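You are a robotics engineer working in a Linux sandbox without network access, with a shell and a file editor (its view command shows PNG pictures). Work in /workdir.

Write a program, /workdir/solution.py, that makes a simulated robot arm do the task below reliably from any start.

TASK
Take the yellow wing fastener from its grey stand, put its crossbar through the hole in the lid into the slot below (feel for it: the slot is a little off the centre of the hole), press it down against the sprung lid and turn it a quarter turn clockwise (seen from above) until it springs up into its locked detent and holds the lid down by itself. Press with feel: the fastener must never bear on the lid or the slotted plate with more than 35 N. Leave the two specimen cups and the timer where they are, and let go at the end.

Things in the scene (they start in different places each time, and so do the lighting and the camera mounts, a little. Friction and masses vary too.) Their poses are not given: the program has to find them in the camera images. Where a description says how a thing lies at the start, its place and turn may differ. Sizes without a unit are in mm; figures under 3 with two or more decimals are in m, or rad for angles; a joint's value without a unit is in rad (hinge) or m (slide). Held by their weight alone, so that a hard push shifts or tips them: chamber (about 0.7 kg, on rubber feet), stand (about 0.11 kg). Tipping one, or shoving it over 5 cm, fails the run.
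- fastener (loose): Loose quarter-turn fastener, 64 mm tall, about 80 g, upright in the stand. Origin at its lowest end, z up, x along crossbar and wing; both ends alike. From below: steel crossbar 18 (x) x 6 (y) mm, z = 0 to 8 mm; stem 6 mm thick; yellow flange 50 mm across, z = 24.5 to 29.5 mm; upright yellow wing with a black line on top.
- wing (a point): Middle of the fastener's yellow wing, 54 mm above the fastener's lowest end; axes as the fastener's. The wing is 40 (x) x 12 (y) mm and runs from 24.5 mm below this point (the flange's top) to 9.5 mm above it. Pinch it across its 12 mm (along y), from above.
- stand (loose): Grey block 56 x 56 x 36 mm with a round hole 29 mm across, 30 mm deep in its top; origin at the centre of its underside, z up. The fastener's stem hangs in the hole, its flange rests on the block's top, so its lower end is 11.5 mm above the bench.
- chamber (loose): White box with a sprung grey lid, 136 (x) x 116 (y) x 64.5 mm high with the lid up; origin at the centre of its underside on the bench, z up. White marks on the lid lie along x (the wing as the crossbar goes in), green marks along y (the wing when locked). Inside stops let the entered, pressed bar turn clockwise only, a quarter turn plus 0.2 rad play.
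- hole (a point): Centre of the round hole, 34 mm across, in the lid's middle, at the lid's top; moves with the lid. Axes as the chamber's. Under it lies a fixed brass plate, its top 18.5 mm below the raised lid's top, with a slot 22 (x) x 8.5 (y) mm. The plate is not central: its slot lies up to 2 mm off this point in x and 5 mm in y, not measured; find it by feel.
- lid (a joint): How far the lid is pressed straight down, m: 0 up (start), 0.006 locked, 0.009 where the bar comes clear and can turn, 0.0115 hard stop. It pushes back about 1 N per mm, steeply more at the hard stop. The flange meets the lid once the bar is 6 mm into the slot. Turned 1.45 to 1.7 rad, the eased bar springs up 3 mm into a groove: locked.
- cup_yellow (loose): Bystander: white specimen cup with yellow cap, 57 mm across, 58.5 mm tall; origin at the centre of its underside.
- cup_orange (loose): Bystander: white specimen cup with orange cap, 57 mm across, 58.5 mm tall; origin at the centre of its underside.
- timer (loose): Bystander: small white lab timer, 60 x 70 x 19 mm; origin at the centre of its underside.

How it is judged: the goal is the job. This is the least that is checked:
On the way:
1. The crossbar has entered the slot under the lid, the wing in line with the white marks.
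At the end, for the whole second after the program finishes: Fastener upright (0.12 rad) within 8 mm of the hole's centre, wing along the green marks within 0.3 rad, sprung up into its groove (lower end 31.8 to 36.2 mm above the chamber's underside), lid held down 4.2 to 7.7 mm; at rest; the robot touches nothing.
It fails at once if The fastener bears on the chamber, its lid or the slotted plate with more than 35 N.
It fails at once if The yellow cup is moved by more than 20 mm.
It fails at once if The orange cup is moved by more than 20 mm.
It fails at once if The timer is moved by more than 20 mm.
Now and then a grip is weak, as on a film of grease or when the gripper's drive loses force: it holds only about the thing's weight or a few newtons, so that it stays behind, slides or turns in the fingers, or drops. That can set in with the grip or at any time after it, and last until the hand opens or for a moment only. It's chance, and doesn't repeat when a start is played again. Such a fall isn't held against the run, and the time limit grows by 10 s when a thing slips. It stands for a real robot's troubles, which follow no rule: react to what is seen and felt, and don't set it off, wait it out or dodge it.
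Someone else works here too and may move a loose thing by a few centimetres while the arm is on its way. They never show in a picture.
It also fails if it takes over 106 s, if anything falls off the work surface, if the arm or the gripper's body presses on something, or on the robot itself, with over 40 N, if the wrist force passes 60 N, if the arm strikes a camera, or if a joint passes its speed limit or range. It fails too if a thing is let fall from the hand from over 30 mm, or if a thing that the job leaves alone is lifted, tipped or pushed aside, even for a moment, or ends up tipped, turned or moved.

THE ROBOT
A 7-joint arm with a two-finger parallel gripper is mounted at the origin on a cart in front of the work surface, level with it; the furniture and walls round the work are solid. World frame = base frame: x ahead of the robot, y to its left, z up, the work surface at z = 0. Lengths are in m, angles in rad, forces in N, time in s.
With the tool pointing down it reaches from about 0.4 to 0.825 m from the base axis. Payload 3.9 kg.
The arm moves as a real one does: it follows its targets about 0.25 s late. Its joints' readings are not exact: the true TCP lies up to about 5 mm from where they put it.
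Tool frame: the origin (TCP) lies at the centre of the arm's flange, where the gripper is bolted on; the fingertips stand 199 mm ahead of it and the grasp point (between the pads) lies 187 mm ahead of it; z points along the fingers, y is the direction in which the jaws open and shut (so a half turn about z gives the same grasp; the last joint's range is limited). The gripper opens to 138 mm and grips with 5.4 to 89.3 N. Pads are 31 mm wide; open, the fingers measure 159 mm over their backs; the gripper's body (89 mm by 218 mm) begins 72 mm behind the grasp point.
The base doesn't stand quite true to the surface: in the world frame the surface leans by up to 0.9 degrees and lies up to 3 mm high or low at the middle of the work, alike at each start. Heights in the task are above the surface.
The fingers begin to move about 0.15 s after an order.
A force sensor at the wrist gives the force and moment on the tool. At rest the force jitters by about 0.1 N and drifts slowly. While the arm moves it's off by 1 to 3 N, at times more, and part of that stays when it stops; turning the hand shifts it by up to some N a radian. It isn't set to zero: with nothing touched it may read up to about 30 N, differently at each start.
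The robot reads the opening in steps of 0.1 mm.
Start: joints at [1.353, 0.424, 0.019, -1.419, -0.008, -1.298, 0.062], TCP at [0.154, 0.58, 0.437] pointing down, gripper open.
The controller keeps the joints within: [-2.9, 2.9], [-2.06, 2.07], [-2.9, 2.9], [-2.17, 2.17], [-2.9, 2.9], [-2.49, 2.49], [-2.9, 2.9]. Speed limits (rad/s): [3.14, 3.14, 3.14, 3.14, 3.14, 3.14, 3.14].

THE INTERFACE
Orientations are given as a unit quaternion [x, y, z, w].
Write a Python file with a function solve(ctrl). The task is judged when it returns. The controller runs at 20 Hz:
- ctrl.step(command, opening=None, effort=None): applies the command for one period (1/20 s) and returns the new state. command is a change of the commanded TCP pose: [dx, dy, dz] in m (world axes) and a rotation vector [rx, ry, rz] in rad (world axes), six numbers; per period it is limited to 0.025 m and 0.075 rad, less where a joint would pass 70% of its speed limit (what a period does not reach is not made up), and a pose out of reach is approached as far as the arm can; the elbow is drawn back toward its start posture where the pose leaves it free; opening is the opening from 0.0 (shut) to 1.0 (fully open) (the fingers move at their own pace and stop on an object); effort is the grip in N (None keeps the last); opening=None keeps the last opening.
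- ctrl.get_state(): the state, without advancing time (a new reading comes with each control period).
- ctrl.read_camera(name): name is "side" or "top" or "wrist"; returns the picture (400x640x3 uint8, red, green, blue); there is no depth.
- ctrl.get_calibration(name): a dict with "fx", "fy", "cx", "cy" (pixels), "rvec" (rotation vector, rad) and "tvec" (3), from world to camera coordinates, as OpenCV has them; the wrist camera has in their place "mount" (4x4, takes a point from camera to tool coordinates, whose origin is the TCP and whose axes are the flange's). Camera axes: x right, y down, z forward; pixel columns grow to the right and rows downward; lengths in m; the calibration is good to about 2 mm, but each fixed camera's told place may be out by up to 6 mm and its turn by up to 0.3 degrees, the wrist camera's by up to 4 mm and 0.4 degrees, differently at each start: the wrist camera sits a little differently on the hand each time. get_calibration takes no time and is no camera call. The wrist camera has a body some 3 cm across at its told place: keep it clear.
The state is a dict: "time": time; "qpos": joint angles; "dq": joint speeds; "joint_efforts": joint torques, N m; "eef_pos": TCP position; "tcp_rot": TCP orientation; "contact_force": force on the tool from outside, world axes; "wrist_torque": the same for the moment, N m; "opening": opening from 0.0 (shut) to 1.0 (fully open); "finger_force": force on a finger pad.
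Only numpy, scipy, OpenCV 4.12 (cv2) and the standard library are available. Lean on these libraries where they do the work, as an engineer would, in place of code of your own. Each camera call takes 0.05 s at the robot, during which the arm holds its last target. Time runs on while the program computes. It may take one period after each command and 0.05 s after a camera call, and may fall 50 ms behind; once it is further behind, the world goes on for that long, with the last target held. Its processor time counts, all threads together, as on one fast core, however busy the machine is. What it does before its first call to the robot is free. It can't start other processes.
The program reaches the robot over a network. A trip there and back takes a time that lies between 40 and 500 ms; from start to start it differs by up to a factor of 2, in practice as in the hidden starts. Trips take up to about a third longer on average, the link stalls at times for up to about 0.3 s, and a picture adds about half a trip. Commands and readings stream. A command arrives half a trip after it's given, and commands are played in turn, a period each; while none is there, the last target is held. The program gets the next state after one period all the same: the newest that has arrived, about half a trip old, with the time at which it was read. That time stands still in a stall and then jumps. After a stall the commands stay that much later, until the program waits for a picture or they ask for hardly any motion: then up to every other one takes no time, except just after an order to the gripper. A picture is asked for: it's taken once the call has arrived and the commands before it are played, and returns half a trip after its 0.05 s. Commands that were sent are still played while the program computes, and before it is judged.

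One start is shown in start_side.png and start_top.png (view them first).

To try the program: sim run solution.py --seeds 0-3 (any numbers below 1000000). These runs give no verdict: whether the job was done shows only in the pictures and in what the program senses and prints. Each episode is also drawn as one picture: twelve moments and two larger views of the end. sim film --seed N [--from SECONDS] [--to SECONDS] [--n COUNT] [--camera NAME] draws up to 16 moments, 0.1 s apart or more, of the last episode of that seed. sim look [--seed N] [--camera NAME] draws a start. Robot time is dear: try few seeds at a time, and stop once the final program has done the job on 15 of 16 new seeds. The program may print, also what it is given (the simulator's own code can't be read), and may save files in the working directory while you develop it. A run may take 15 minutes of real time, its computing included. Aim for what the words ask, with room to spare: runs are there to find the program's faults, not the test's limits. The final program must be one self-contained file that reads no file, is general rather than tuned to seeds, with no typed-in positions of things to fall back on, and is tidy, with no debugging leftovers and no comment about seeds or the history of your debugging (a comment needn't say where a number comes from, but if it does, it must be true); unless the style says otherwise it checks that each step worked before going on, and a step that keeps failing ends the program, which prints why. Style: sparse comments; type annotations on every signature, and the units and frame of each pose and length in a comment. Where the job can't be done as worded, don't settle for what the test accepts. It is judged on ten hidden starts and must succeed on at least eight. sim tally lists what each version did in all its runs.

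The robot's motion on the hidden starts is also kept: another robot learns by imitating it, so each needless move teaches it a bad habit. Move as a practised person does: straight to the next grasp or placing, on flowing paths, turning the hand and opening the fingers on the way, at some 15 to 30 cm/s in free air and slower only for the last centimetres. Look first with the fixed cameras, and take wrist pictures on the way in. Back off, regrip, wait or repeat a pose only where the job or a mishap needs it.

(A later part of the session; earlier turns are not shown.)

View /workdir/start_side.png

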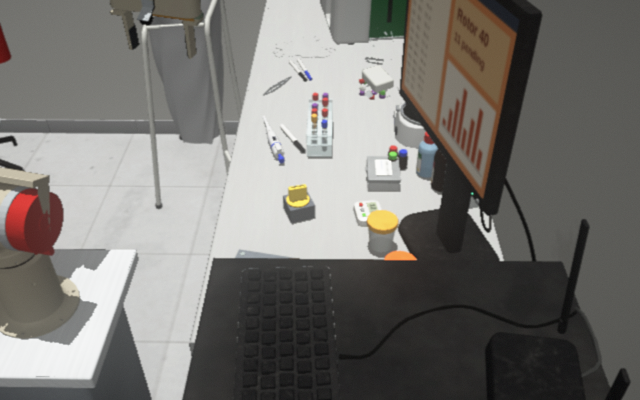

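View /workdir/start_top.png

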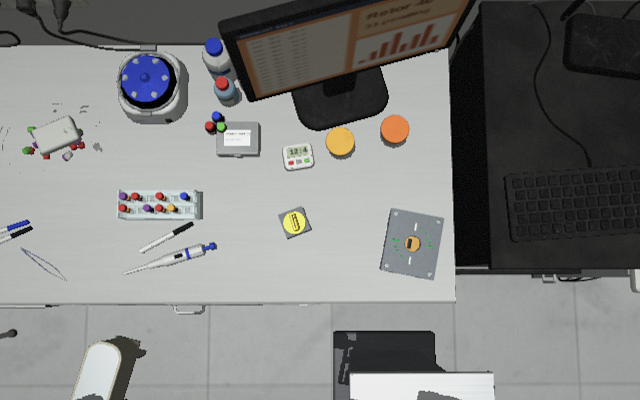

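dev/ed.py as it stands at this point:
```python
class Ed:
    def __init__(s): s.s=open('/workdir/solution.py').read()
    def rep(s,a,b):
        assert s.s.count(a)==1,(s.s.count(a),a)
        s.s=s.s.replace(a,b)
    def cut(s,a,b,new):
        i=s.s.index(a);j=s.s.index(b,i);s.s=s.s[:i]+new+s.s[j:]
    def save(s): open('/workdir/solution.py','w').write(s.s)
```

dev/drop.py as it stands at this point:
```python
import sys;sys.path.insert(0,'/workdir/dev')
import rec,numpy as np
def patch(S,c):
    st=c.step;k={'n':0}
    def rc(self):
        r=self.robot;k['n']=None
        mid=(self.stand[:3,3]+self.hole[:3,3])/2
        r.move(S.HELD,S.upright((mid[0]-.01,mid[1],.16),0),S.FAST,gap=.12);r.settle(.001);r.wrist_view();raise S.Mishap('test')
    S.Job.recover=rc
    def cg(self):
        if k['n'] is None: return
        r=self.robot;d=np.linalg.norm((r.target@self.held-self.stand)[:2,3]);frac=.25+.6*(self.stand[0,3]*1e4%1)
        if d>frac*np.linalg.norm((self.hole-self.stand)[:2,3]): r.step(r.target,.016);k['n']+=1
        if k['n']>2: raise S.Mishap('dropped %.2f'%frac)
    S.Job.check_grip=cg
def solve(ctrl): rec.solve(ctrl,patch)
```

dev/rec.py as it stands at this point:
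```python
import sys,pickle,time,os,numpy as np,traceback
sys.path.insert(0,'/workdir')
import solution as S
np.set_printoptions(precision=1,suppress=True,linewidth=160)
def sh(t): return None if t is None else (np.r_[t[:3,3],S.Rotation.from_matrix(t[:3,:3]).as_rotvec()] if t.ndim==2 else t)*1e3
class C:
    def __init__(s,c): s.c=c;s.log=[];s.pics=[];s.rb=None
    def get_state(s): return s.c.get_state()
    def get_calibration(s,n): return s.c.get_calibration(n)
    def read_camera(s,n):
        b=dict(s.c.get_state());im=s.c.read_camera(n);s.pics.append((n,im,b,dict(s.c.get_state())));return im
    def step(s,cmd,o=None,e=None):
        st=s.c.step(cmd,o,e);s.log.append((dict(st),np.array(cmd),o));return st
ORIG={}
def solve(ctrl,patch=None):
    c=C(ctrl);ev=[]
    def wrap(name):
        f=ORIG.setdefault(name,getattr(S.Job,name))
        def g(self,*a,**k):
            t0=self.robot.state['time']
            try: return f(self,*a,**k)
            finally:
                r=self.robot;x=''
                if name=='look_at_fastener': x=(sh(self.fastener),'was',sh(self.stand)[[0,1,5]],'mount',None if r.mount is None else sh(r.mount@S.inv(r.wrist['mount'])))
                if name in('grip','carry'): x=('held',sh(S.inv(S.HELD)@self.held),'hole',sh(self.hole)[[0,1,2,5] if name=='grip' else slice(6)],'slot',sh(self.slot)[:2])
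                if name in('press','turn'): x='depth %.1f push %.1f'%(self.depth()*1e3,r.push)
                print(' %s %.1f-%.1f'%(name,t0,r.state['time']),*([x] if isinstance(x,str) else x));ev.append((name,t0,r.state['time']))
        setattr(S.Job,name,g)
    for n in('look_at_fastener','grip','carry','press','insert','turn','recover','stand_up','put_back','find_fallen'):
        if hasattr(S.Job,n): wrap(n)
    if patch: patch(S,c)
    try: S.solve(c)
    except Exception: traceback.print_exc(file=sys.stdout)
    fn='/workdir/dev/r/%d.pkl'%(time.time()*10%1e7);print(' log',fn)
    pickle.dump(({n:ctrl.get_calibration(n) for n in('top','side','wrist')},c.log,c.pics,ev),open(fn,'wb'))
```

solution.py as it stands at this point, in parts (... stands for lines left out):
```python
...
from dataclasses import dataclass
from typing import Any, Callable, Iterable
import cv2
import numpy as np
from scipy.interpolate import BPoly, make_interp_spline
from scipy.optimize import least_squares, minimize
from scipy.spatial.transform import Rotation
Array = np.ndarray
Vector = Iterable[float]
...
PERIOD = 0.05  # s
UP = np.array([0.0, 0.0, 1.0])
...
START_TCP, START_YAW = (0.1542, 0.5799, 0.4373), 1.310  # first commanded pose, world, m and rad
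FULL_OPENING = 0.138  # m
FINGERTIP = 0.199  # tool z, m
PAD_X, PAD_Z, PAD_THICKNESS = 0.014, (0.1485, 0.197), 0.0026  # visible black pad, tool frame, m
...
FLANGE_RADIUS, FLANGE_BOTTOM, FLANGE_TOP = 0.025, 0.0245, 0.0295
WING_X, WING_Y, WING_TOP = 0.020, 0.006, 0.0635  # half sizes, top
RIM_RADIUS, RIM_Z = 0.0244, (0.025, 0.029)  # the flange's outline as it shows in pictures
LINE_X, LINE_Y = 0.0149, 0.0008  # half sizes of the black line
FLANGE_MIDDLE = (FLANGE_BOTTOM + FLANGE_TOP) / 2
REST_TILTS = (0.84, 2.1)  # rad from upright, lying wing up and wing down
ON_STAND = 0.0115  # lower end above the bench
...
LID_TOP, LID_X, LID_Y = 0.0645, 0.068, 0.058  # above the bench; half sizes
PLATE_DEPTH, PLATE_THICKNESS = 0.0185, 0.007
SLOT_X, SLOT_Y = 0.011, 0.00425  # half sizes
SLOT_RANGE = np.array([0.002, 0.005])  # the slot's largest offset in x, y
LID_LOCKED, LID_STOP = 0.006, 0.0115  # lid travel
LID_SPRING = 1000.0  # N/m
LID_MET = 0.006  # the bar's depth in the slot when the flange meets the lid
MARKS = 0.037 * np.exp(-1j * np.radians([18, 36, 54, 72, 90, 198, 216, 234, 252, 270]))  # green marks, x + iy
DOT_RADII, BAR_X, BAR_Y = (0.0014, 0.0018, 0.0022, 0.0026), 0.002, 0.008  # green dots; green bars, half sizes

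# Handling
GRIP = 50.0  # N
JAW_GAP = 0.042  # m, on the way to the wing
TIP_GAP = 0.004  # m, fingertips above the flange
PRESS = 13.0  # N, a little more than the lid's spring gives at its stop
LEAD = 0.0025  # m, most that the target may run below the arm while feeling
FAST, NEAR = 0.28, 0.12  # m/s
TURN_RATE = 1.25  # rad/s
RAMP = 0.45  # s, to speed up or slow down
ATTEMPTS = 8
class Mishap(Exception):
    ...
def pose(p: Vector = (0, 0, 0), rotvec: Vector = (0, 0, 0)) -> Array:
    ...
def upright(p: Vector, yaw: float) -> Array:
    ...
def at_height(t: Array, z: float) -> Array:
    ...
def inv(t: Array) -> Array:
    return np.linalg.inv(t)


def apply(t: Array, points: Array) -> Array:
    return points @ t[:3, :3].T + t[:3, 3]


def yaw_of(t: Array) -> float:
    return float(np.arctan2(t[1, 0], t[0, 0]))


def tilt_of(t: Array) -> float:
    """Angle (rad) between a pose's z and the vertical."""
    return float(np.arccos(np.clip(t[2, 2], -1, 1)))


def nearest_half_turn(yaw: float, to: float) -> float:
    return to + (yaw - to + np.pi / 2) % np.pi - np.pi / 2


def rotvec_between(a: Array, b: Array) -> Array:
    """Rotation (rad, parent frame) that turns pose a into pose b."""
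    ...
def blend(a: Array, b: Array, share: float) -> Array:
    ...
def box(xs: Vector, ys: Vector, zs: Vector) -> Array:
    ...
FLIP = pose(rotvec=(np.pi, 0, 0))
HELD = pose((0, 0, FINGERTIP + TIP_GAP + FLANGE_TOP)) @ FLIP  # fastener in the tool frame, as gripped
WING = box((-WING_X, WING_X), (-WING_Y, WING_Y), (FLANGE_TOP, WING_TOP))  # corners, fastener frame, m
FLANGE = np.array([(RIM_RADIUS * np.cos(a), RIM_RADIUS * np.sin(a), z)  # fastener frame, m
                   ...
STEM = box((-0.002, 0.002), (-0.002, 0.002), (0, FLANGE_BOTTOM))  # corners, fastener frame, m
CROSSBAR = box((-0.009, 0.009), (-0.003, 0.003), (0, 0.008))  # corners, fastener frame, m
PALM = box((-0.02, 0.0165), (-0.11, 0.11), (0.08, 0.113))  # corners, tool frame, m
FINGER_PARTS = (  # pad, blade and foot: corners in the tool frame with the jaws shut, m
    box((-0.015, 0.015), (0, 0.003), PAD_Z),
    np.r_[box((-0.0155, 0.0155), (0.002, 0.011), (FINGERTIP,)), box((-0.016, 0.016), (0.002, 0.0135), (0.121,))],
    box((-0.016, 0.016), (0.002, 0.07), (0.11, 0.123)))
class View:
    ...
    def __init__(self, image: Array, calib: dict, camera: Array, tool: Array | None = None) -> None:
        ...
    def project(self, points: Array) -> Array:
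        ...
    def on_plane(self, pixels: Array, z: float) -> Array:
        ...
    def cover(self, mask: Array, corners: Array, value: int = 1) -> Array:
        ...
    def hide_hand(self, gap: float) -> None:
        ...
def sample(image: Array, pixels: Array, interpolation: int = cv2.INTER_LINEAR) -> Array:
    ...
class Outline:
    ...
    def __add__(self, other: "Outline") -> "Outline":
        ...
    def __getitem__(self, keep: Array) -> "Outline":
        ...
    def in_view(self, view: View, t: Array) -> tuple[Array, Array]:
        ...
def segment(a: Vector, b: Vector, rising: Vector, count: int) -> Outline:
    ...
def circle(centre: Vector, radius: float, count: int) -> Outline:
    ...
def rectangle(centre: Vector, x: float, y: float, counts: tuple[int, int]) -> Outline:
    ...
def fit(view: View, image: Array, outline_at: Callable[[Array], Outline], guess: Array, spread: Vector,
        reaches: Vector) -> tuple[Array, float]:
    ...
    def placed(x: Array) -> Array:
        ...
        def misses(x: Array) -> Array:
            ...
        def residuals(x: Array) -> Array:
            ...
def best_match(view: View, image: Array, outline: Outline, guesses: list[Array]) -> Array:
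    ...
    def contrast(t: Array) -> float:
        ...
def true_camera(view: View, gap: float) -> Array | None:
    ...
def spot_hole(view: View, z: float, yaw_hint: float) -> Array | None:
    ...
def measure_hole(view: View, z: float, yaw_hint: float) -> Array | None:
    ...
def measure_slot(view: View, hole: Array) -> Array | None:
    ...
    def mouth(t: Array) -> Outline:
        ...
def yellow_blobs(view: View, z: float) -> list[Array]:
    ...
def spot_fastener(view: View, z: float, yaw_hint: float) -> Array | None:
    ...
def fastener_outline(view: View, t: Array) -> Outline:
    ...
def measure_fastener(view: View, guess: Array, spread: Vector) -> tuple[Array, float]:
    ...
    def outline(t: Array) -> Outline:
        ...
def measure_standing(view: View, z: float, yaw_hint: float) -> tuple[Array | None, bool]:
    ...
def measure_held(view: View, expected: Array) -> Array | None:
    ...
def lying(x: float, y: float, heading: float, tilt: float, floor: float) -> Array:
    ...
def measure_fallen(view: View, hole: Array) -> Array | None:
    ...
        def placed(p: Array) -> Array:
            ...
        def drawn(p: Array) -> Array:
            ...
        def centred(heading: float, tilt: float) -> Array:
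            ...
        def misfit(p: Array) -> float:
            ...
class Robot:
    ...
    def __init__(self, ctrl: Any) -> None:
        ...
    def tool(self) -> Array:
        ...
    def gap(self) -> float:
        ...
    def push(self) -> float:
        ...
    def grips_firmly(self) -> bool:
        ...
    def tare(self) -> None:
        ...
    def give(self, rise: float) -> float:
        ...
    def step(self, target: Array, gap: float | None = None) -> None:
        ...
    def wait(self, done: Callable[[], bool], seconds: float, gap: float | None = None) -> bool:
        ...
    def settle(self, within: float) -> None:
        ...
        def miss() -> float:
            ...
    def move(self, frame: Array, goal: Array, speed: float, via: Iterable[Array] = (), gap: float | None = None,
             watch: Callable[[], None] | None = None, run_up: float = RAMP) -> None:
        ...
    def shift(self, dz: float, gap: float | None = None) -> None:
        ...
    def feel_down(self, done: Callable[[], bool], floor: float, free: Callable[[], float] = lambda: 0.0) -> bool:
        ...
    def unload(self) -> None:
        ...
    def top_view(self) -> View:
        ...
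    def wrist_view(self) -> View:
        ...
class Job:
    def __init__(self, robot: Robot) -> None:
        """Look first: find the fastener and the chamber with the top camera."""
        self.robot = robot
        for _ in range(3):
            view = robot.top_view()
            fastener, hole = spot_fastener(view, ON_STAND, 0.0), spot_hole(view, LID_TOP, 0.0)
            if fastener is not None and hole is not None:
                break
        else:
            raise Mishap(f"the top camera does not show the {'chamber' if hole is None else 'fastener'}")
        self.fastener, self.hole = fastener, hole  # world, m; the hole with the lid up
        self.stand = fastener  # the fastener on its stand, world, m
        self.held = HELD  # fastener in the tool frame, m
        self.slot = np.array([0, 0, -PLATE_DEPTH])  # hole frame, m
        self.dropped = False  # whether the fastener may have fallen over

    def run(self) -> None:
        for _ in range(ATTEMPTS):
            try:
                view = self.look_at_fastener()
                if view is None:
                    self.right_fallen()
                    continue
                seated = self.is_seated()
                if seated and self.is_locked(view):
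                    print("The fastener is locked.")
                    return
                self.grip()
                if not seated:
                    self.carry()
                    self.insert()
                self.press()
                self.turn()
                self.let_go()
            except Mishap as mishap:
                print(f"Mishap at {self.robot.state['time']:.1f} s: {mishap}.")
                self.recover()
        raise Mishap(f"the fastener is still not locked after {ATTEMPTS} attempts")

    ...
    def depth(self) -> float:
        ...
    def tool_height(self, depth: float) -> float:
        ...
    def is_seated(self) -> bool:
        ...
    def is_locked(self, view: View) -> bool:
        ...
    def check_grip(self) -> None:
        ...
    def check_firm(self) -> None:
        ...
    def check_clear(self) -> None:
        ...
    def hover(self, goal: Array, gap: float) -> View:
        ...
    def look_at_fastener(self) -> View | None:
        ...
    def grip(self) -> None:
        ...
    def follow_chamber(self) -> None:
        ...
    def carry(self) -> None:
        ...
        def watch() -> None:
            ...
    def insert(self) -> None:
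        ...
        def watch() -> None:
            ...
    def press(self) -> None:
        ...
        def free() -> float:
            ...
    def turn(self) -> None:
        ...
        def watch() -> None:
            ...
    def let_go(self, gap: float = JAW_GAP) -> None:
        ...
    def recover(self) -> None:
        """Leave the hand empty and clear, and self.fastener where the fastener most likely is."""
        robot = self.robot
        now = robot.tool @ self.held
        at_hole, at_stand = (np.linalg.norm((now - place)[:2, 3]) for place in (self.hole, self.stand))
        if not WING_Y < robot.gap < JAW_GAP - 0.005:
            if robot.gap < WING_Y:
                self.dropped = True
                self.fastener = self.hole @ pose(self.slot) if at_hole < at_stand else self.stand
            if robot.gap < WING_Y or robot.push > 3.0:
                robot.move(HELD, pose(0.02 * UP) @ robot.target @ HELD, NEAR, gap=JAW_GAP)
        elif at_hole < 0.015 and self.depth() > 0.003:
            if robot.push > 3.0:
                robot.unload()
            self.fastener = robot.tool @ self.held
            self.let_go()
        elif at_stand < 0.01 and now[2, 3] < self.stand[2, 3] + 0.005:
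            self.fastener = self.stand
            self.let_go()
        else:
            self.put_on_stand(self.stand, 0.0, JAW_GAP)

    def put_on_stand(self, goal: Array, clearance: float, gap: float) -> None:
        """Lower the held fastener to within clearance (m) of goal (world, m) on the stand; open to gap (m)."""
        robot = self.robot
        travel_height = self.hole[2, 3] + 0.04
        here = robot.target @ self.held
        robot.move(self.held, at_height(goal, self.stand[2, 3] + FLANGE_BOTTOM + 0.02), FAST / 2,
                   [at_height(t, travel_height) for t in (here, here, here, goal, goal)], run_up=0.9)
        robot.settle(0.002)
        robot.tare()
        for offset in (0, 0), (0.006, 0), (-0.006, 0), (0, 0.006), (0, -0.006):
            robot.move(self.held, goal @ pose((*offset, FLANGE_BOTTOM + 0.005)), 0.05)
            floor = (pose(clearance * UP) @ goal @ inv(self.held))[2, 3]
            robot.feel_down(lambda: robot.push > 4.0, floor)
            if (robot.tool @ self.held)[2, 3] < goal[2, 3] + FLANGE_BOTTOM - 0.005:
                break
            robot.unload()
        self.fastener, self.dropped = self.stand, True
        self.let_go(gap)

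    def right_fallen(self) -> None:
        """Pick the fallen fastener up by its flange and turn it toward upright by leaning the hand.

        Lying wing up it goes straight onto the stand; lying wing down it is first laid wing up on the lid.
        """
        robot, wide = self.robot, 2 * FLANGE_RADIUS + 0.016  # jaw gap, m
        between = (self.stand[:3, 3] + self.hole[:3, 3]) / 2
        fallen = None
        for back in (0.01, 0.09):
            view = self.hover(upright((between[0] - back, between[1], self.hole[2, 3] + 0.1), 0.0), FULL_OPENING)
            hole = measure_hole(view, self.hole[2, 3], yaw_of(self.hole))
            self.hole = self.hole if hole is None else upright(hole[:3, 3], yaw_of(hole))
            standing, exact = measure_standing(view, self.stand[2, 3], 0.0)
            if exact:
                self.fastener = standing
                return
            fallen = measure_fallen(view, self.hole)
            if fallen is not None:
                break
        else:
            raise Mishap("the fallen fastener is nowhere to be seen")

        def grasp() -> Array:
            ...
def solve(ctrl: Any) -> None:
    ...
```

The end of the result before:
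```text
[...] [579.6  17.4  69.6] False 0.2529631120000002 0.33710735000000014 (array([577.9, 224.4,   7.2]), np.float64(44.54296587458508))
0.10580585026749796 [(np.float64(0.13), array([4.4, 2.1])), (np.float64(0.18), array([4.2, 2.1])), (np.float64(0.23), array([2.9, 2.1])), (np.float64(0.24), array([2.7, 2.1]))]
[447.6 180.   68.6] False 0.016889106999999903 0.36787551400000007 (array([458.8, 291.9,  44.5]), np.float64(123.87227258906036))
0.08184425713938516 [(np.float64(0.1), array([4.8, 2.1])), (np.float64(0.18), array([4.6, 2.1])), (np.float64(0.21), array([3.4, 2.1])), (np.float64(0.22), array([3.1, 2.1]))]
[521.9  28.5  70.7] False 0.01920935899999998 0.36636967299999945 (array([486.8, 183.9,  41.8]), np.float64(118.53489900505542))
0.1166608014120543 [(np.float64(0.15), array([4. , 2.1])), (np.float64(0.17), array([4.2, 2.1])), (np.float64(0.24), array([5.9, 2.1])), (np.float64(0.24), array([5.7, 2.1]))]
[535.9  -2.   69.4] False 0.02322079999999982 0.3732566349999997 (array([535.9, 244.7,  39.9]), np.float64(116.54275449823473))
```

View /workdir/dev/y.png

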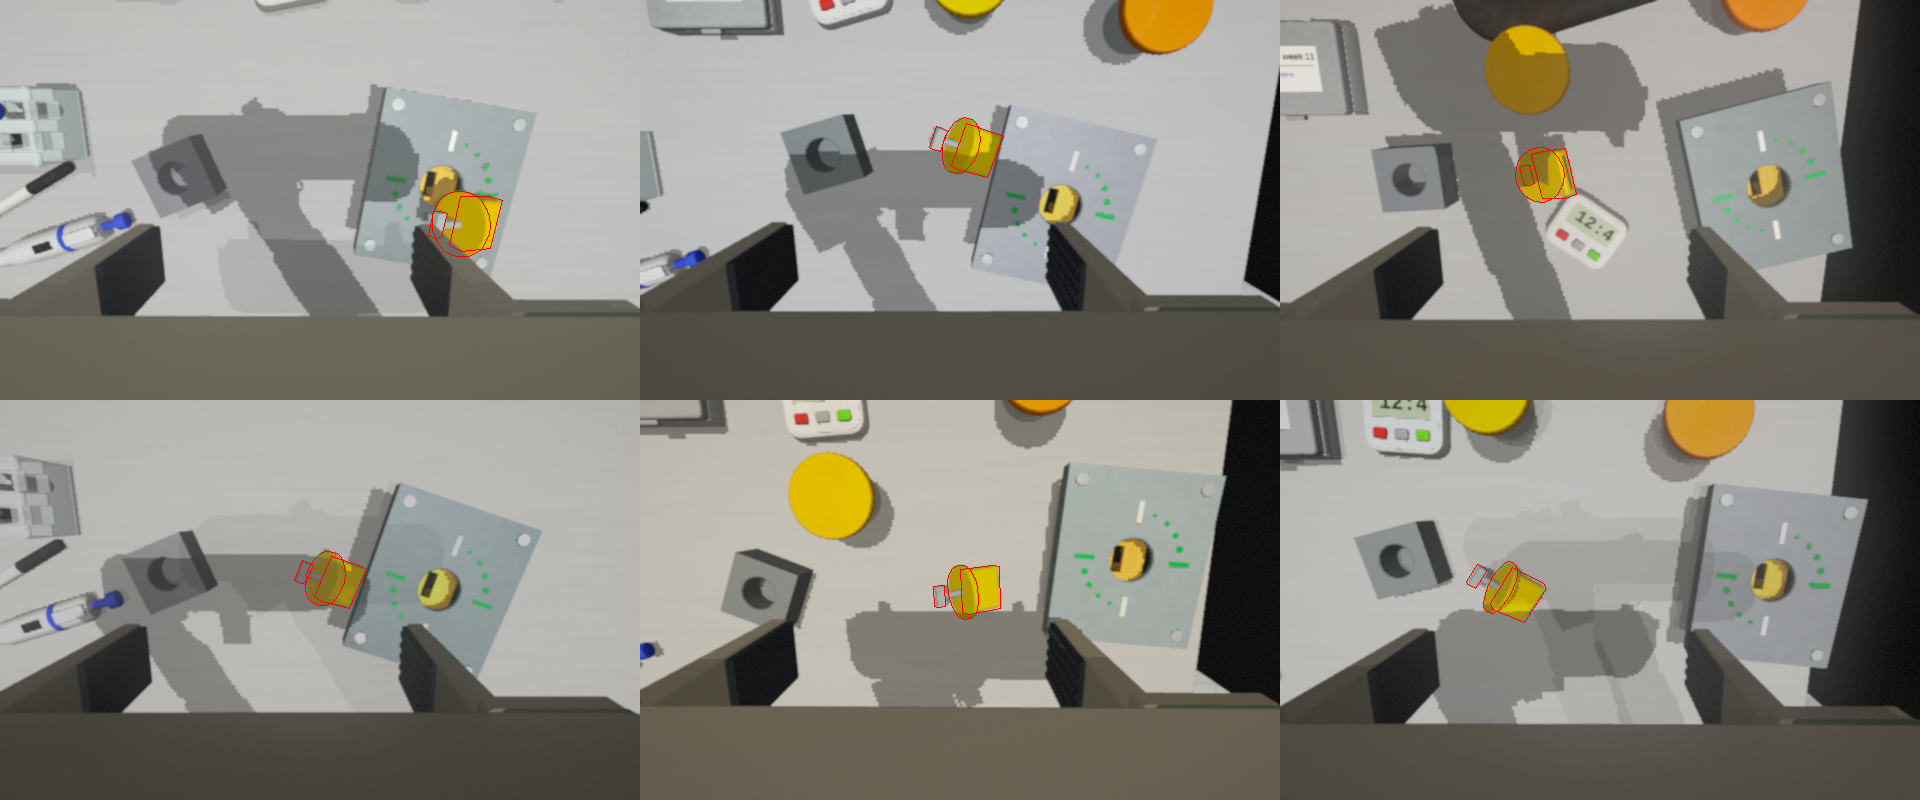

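```bash
cd /workdir; cat > dev/e7.py <<'E'
from ed import Ed
e=Ed()
e.rep("def nearest_half_turn",'''def heading_of(v: Array) -> float:
    """Direction (rad) of a vector seen from above."""
    return float(np.arctan2(v[1], v[0]))


def nearest_half_turn''')
e.rep('''def yaw_of(t: Array) -> float:
    return float(np.arctan2(t[1, 0], t[0, 0]))''','''def yaw_of(t: Array) -> float:
    return heading_of(t[:, 0])''')
e.rep('''            if robot.gap < WING_Y:
                self.dropped = True
                self.fastener = self.hole @ pose(self.slot) if at_hole < at_stand else self.stand
            if robot.gap < WING_Y or robot.push > 3.0:
                robot.move(HELD, pose(0.02 * UP) @ robot.target @ HELD, NEAR, gap=JAW_GAP)
        elif at_hole''','''            if robot.push > 5.0:
                robot.move(HELD, pose(0.03 * UP) @ robot.tool @ HELD, NEAR)
        elif robot.gap < WING_Y:
            self.fastener, self.dropped = self.hole @ pose(self.slot) if at_hole < 0.02 else self.stand, True
        elif at_hole''')
e.rep("        if not WING_Y < robot.gap < JAW_GAP - 0.005:","        if robot.gap > JAW_GAP - 0.001:")
e.rep("        self.fastener, self.dropped = self.stand, True\n        self.let_go(gap)","        self.fastener = upright(self.stand[:3, 3], nearest_half_turn(yaw_of(goal), yaw_of(self.stand)))\n        self.dropped = True\n        self.let_go(gap)")
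e.cut("    def right_fallen","def solve",'''    def find_fallen(self) -> Array | None:
        """Search between stand and chamber. Returns the lying fastener's pose (world, m); None if it stands."""
        x, y, _ = (self.stand[:3, 3] + self.hole[:3, 3]) / 2
        for back in (0.01, 0.09):
            view = self.hover(upright((x - back, y, self.hole[2, 3] + 0.1), 0.0), FULL_OPENING)
            hole = measure_hole(view, self.hole[2, 3], yaw_of(self.hole))
            if hole is not None:
                self.hole = upright((*hole[:2, 3], self.hole[2, 3]), yaw_of(hole))
            for z in self.stand[2, 3], self.hole[2, 3] - PLATE_DEPTH:
                standing, exact = measure_standing(view, z, 0.0)
                if exact and tilt_of(standing) < 0.45:
                    self.fastener = standing
                    return None
            fallen = measure_fallen(view, self.hole)
            if fallen is not None:
                return fallen
        raise Mishap("the fastener is nowhere to be seen")

    def grip_flange(self, fallen: Array) -> Array:
        """Grip the lying fastener across its flange, from above. Returns its pose (world, m) as seen from close by."""
        robot = self.robot

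        def grasp(t: Array) -> Array:
            """Where HELD is (world, m) when the fingertips reach 6 mm below the middle of the flange at pose t."""
            heading, bearing = heading_of(t[:, 2]), heading_of(t[:, 3])
            yaw = heading if np.cos(heading - bearing) > -0.6 else nearest_half_turn(heading, bearing)
            return upright(apply(t, FLANGE_MIDDLE * UP) - (0.006 + TIP_GAP + FLANGE_TOP) * UP, yaw)

        closer = measure_fallen(self.hover(grasp(fallen) @ pose((-0.02, 0, 0.085)), FULL_OPENING / 2), self.hole)
        fallen = fallen if closer is None else closer
        goal = grasp(fallen)
        goal = upright(goal[:3, 3], nearest_half_turn(yaw_of(goal), yaw_of(robot.target)))
        robot.tare()
        robot.move(HELD, goal, 0.07, [goal @ pose(0.08 * UP)] * 3, FLANGE_GAP, watch=self.check_clear)
        robot.settle(0.002)
        robot.step(robot.target, gap=0.0)
        robot.wait(lambda: robot.grips_firmly, 1.5)
        if abs(robot.gap - 2 * FLANGE_RADIUS) > 0.005 or not robot.grips_firmly:
            self.let_go(FLANGE_GAP)
            raise Mishap("the jaws do not hold the fallen fastener's flange")
        self.held = inv(robot.tool) @ fallen
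        return fallen

    def right_fallen(self) -> None:
        """Pick the fallen fastener up and turn it toward upright by leaning the hand between stand and chamber.

        Lying wing up it goes straight onto the stand; lying wing down it is first laid wing up on the lid.
        """
        robot, fallen = self.robot, self.find_fallen()
        if fallen is None:
            return
        fallen = self.grip_flange(fallen)
        wing_up = tilt_of(fallen) < np.mean(REST_TILTS)
        heading = heading_of((self.stand - self.hole)[:, 3] * (1 if wing_up else -1))

        # The turn is made in two halves, so that it goes the way the last joint's range allows.
        yaw = yaw_of(robot.target)
        turn = np.angle(np.exp(1j * (yaw + heading - heading_of(fallen[:, 2])))) - yaw
        high = at_height(fallen, self.hole[2, 3] + 0.065)
        halfway = pose(rotvec=turn / 2 * UP) @ high
        halfway[:3, 3] = *(self.stand + self.hole)[:2, 3] / 2, high[2, 3]
        robot.move(self.held, halfway, FAST, [high] * 3, watch=self.check_grip, run_up=0.9)
        if wing_up:
            self.put_on_stand(upright(self.stand[:3, 3], heading + np.pi / 2), 0.013, FLANGE_GAP)
        else:
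            side = 1 if np.linalg.norm(self.hole[:2, 3]) < 0.48 else -1
            x, y, _ = apply(self.hole, np.array([side * 0.038, 0, 0]))
            goal = lying(x, y, heading, REST_TILTS[0] + 0.08, self.hole[2, 3])
            robot.move(self.held, pose(0.01 * UP) @ goal, NEAR, [pose(0.08 * UP) @ goal] * 2, watch=self.check_grip)
            robot.settle(0.002)
            robot.tare()
            robot.feel_down(lambda: robot.push > 3.0, (goal @ inv(self.held))[2, 3] - 0.003)
            self.let_go(FLANGE_GAP)
        robot.move(HELD, pose(0.07 * UP) @ robot.target @ HELD, NEAR)
        self.lying = not wing_up


''')
e.rep("JAW_GAP = 0.042  # m, on the way to the wing","JAW_GAP, FLANGE_GAP = 0.042, 0.066  # m, on the way to the wing and to the flange")
e.rep("                view = self.look_at_fastener()\n","                view = None if self.lying else self.look_at_fastener()\n")
e.rep("may have fallen over\n","may have fallen over\n        self.lying = False  # whether it is known to lie on its side\n")
e.rep("                    self.fastener = standing\n","                    self.fastener, self.lying = standing, False\n")
e.save()
E
python3 dev/e7.py; sed -i "s/'stand_up','put_back'/'right_fallen','grip_flange','put_on_stand'/" dev/rec.py
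cat > dev/drop.py <<'E'
import sys;sys.path.insert(0,'/workdir/dev')
import rec,numpy as np
def patch(S,c):
    k={'n':0};og=rec.ORIG.setdefault('cg',S.Job.check_grip)
    def cg(self):
        r=self.robot
        if k['n']<4:
            d=np.linalg.norm((r.target@self.held-self.stand)[:2,3]);frac=.25+.6*(self.stand[0,3]*1e4%1)
            if d>frac*np.linalg.norm((self.hole-self.stand)[:2,3]):
                r.step(r.target,.016 if k['n']<3 else 0.);k['n']+=1
        og(self)
    S.Job.check_grip=cg
def solve(ctrl): rec.solve(ctrl,patch)
E
sim run dev/drop.py --seeds 15-16 | cut -c1-170
```

```text
seed 15: stopped at 40.24 s: the force at the wrist passed 60 N (40.24 s, 0.7 s of it while the program computed)
  peaks (forces smoothed over 0.04 s; joint_speed as a share of its limit): {'wrist_N': 60.34, 'joint_speed': 0.53}
  printed:
     look_at_fastener 0.2-2.7 [454.9 411.7  12.6  -5.4  13.6 740.9] was [459.5 404.6 733. ] mount [-2.2  3.   4.3 -2.1  5.5 -1.1]
     grip 2.7-4.5 held [ 0.  -0.   0.1  0.   0.   0. ] hole [ 447.5  179.1   64.5 -317.4] slot [0. 0.]
     carry 4.5-6.4 held [ 0.  -0.   0.1  0.   0.   0. ] hole [ 447.5  179.1   64.5    0.     0.  -317.4] slot [0. 0.]
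    Mishap at 6.4 s: the fastener slipped out of the fingers.
     recover 6.4-6.4 
     look_at_fastener 6.4-8.8 [454.9 411.7  12.6   0.    0.  740.9] was [454.9 411.7 740.9] mount [-2.2  3.   4.3 -2.1  5.5 -1.1]
     find_fallen 8.8-10.8 
     grip_flange 10.8-14.8 
     right_fallen 8.8-14.8 
    Mishap at 14.8 s: the way down is blocked.
     recover 14.8-15.7 
     look_at_fastener 15.7-18.5 [454.9 411.7  12.6   0.    0.  740.9] was [454.9 411.7 740.9] mount [-2.2  3.   4.3 -2.1  5.5 -1.1]
     find_fallen 18.5-20.6 
     grip_flange 20.6-25.6 
     right_fallen 18.5-31.8 
     find_fallen 31.8-35.6 
     grip_flange 35.6-40.0 
     right_fallen 31.8-40.0 
    Mishap at 40.0 s: the way down is blocked.
     recover 40.0-40.1 
seed 16: ran (44.63 s, 1.38 s of it while the program computed)
  peaks (forces smoothed over 0.04 s; joint_speed as a share of its limit): {'wrist_N': 9.22, 'joint_speed': 0.54}; upsets: ['chamber was moved 20 mm at 6.1 s']
  printed:
     look_at_fastener 0.2-3.0 [545.6 310.7  12.8  -7.1   9.5 402.6] was [543.2 302.2 418.9] mount [ 0.6  0.9  3.3  3.4  4.3 -0.5]
     grip 3.0-4.8 held [ 0.1 -0.   0.1  0.   0.   0. ] hole [ 513.3   -7.8   64.5 -107.8] slot [0. 0.]
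     carry 4.8-6.7 held [ 0.1 -0.   0.1  0.   0.   0. ] hole [ 513.3   -7.8   64.5    0.     0.  -107.8] slot [0. 0.]
    Mishap at 6.7 s: the fastener slipped out of the fingers.
     recover 6.7-6.7 
     look_at_fastener 6.7-8.5 [545.6 310.7  12.8   0.    0.  402.5] was [545.6 310.7 402.5] mount [ 0.6  0.9  3.3  3.4  4.3 -0.5]
     find_fallen 8.5-10.6 
     grip_flange 10.6-16.3 
     right_fallen 8.5-25.0 
     find_fallen 25.0-29.2 
     right_fallen 25.0-29.2 
    Mishap at 29.2 s: the fastener is nowhere to be seen.
     recover 29.2-29.2 
     find_fallen 29.2-32.1 
     right_fallen 29.2-32.1 
    Mishap at 32.1 s: the fastener is nowhere to be seen.
     recover 32.1-32.1 
     find_fallen 32.1-34.9 
     right_fallen 32.1-34.9 
    Mishap at 34.9 s: the fastener is nowhere to be seen.
     recover 34.9-34.9 
     find_fallen 34.9-37.6 
     right_fallen 34.9-37.6 
    Mishap at 37.6 s: the fastener is nowhere to be seen.
     recover 37.6-37.6 
     find_fallen 37.6-40.4 
     right_fallen 37.6-40.4 
    Mishap at 40.4 s: the fastener is nowhere to be seen.
     recover 40.4-40.4 
     find_fallen 40.4-43.2 
     right_fallen 40.4-43.2 
    Mishap at 43.2 s: the fastener is nowhere to be seen.
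     recover 43.2-43.2 
    Giving up: the fastener is still not locked after 8 attempts.
     log /workdir/dev/r/2192317.pkl
seed 15 drawn, picture: /workdir/pics/film_23_15.png
seed 16 drawn, picture: /workdir/pics/film_23_16.png
2 run
```

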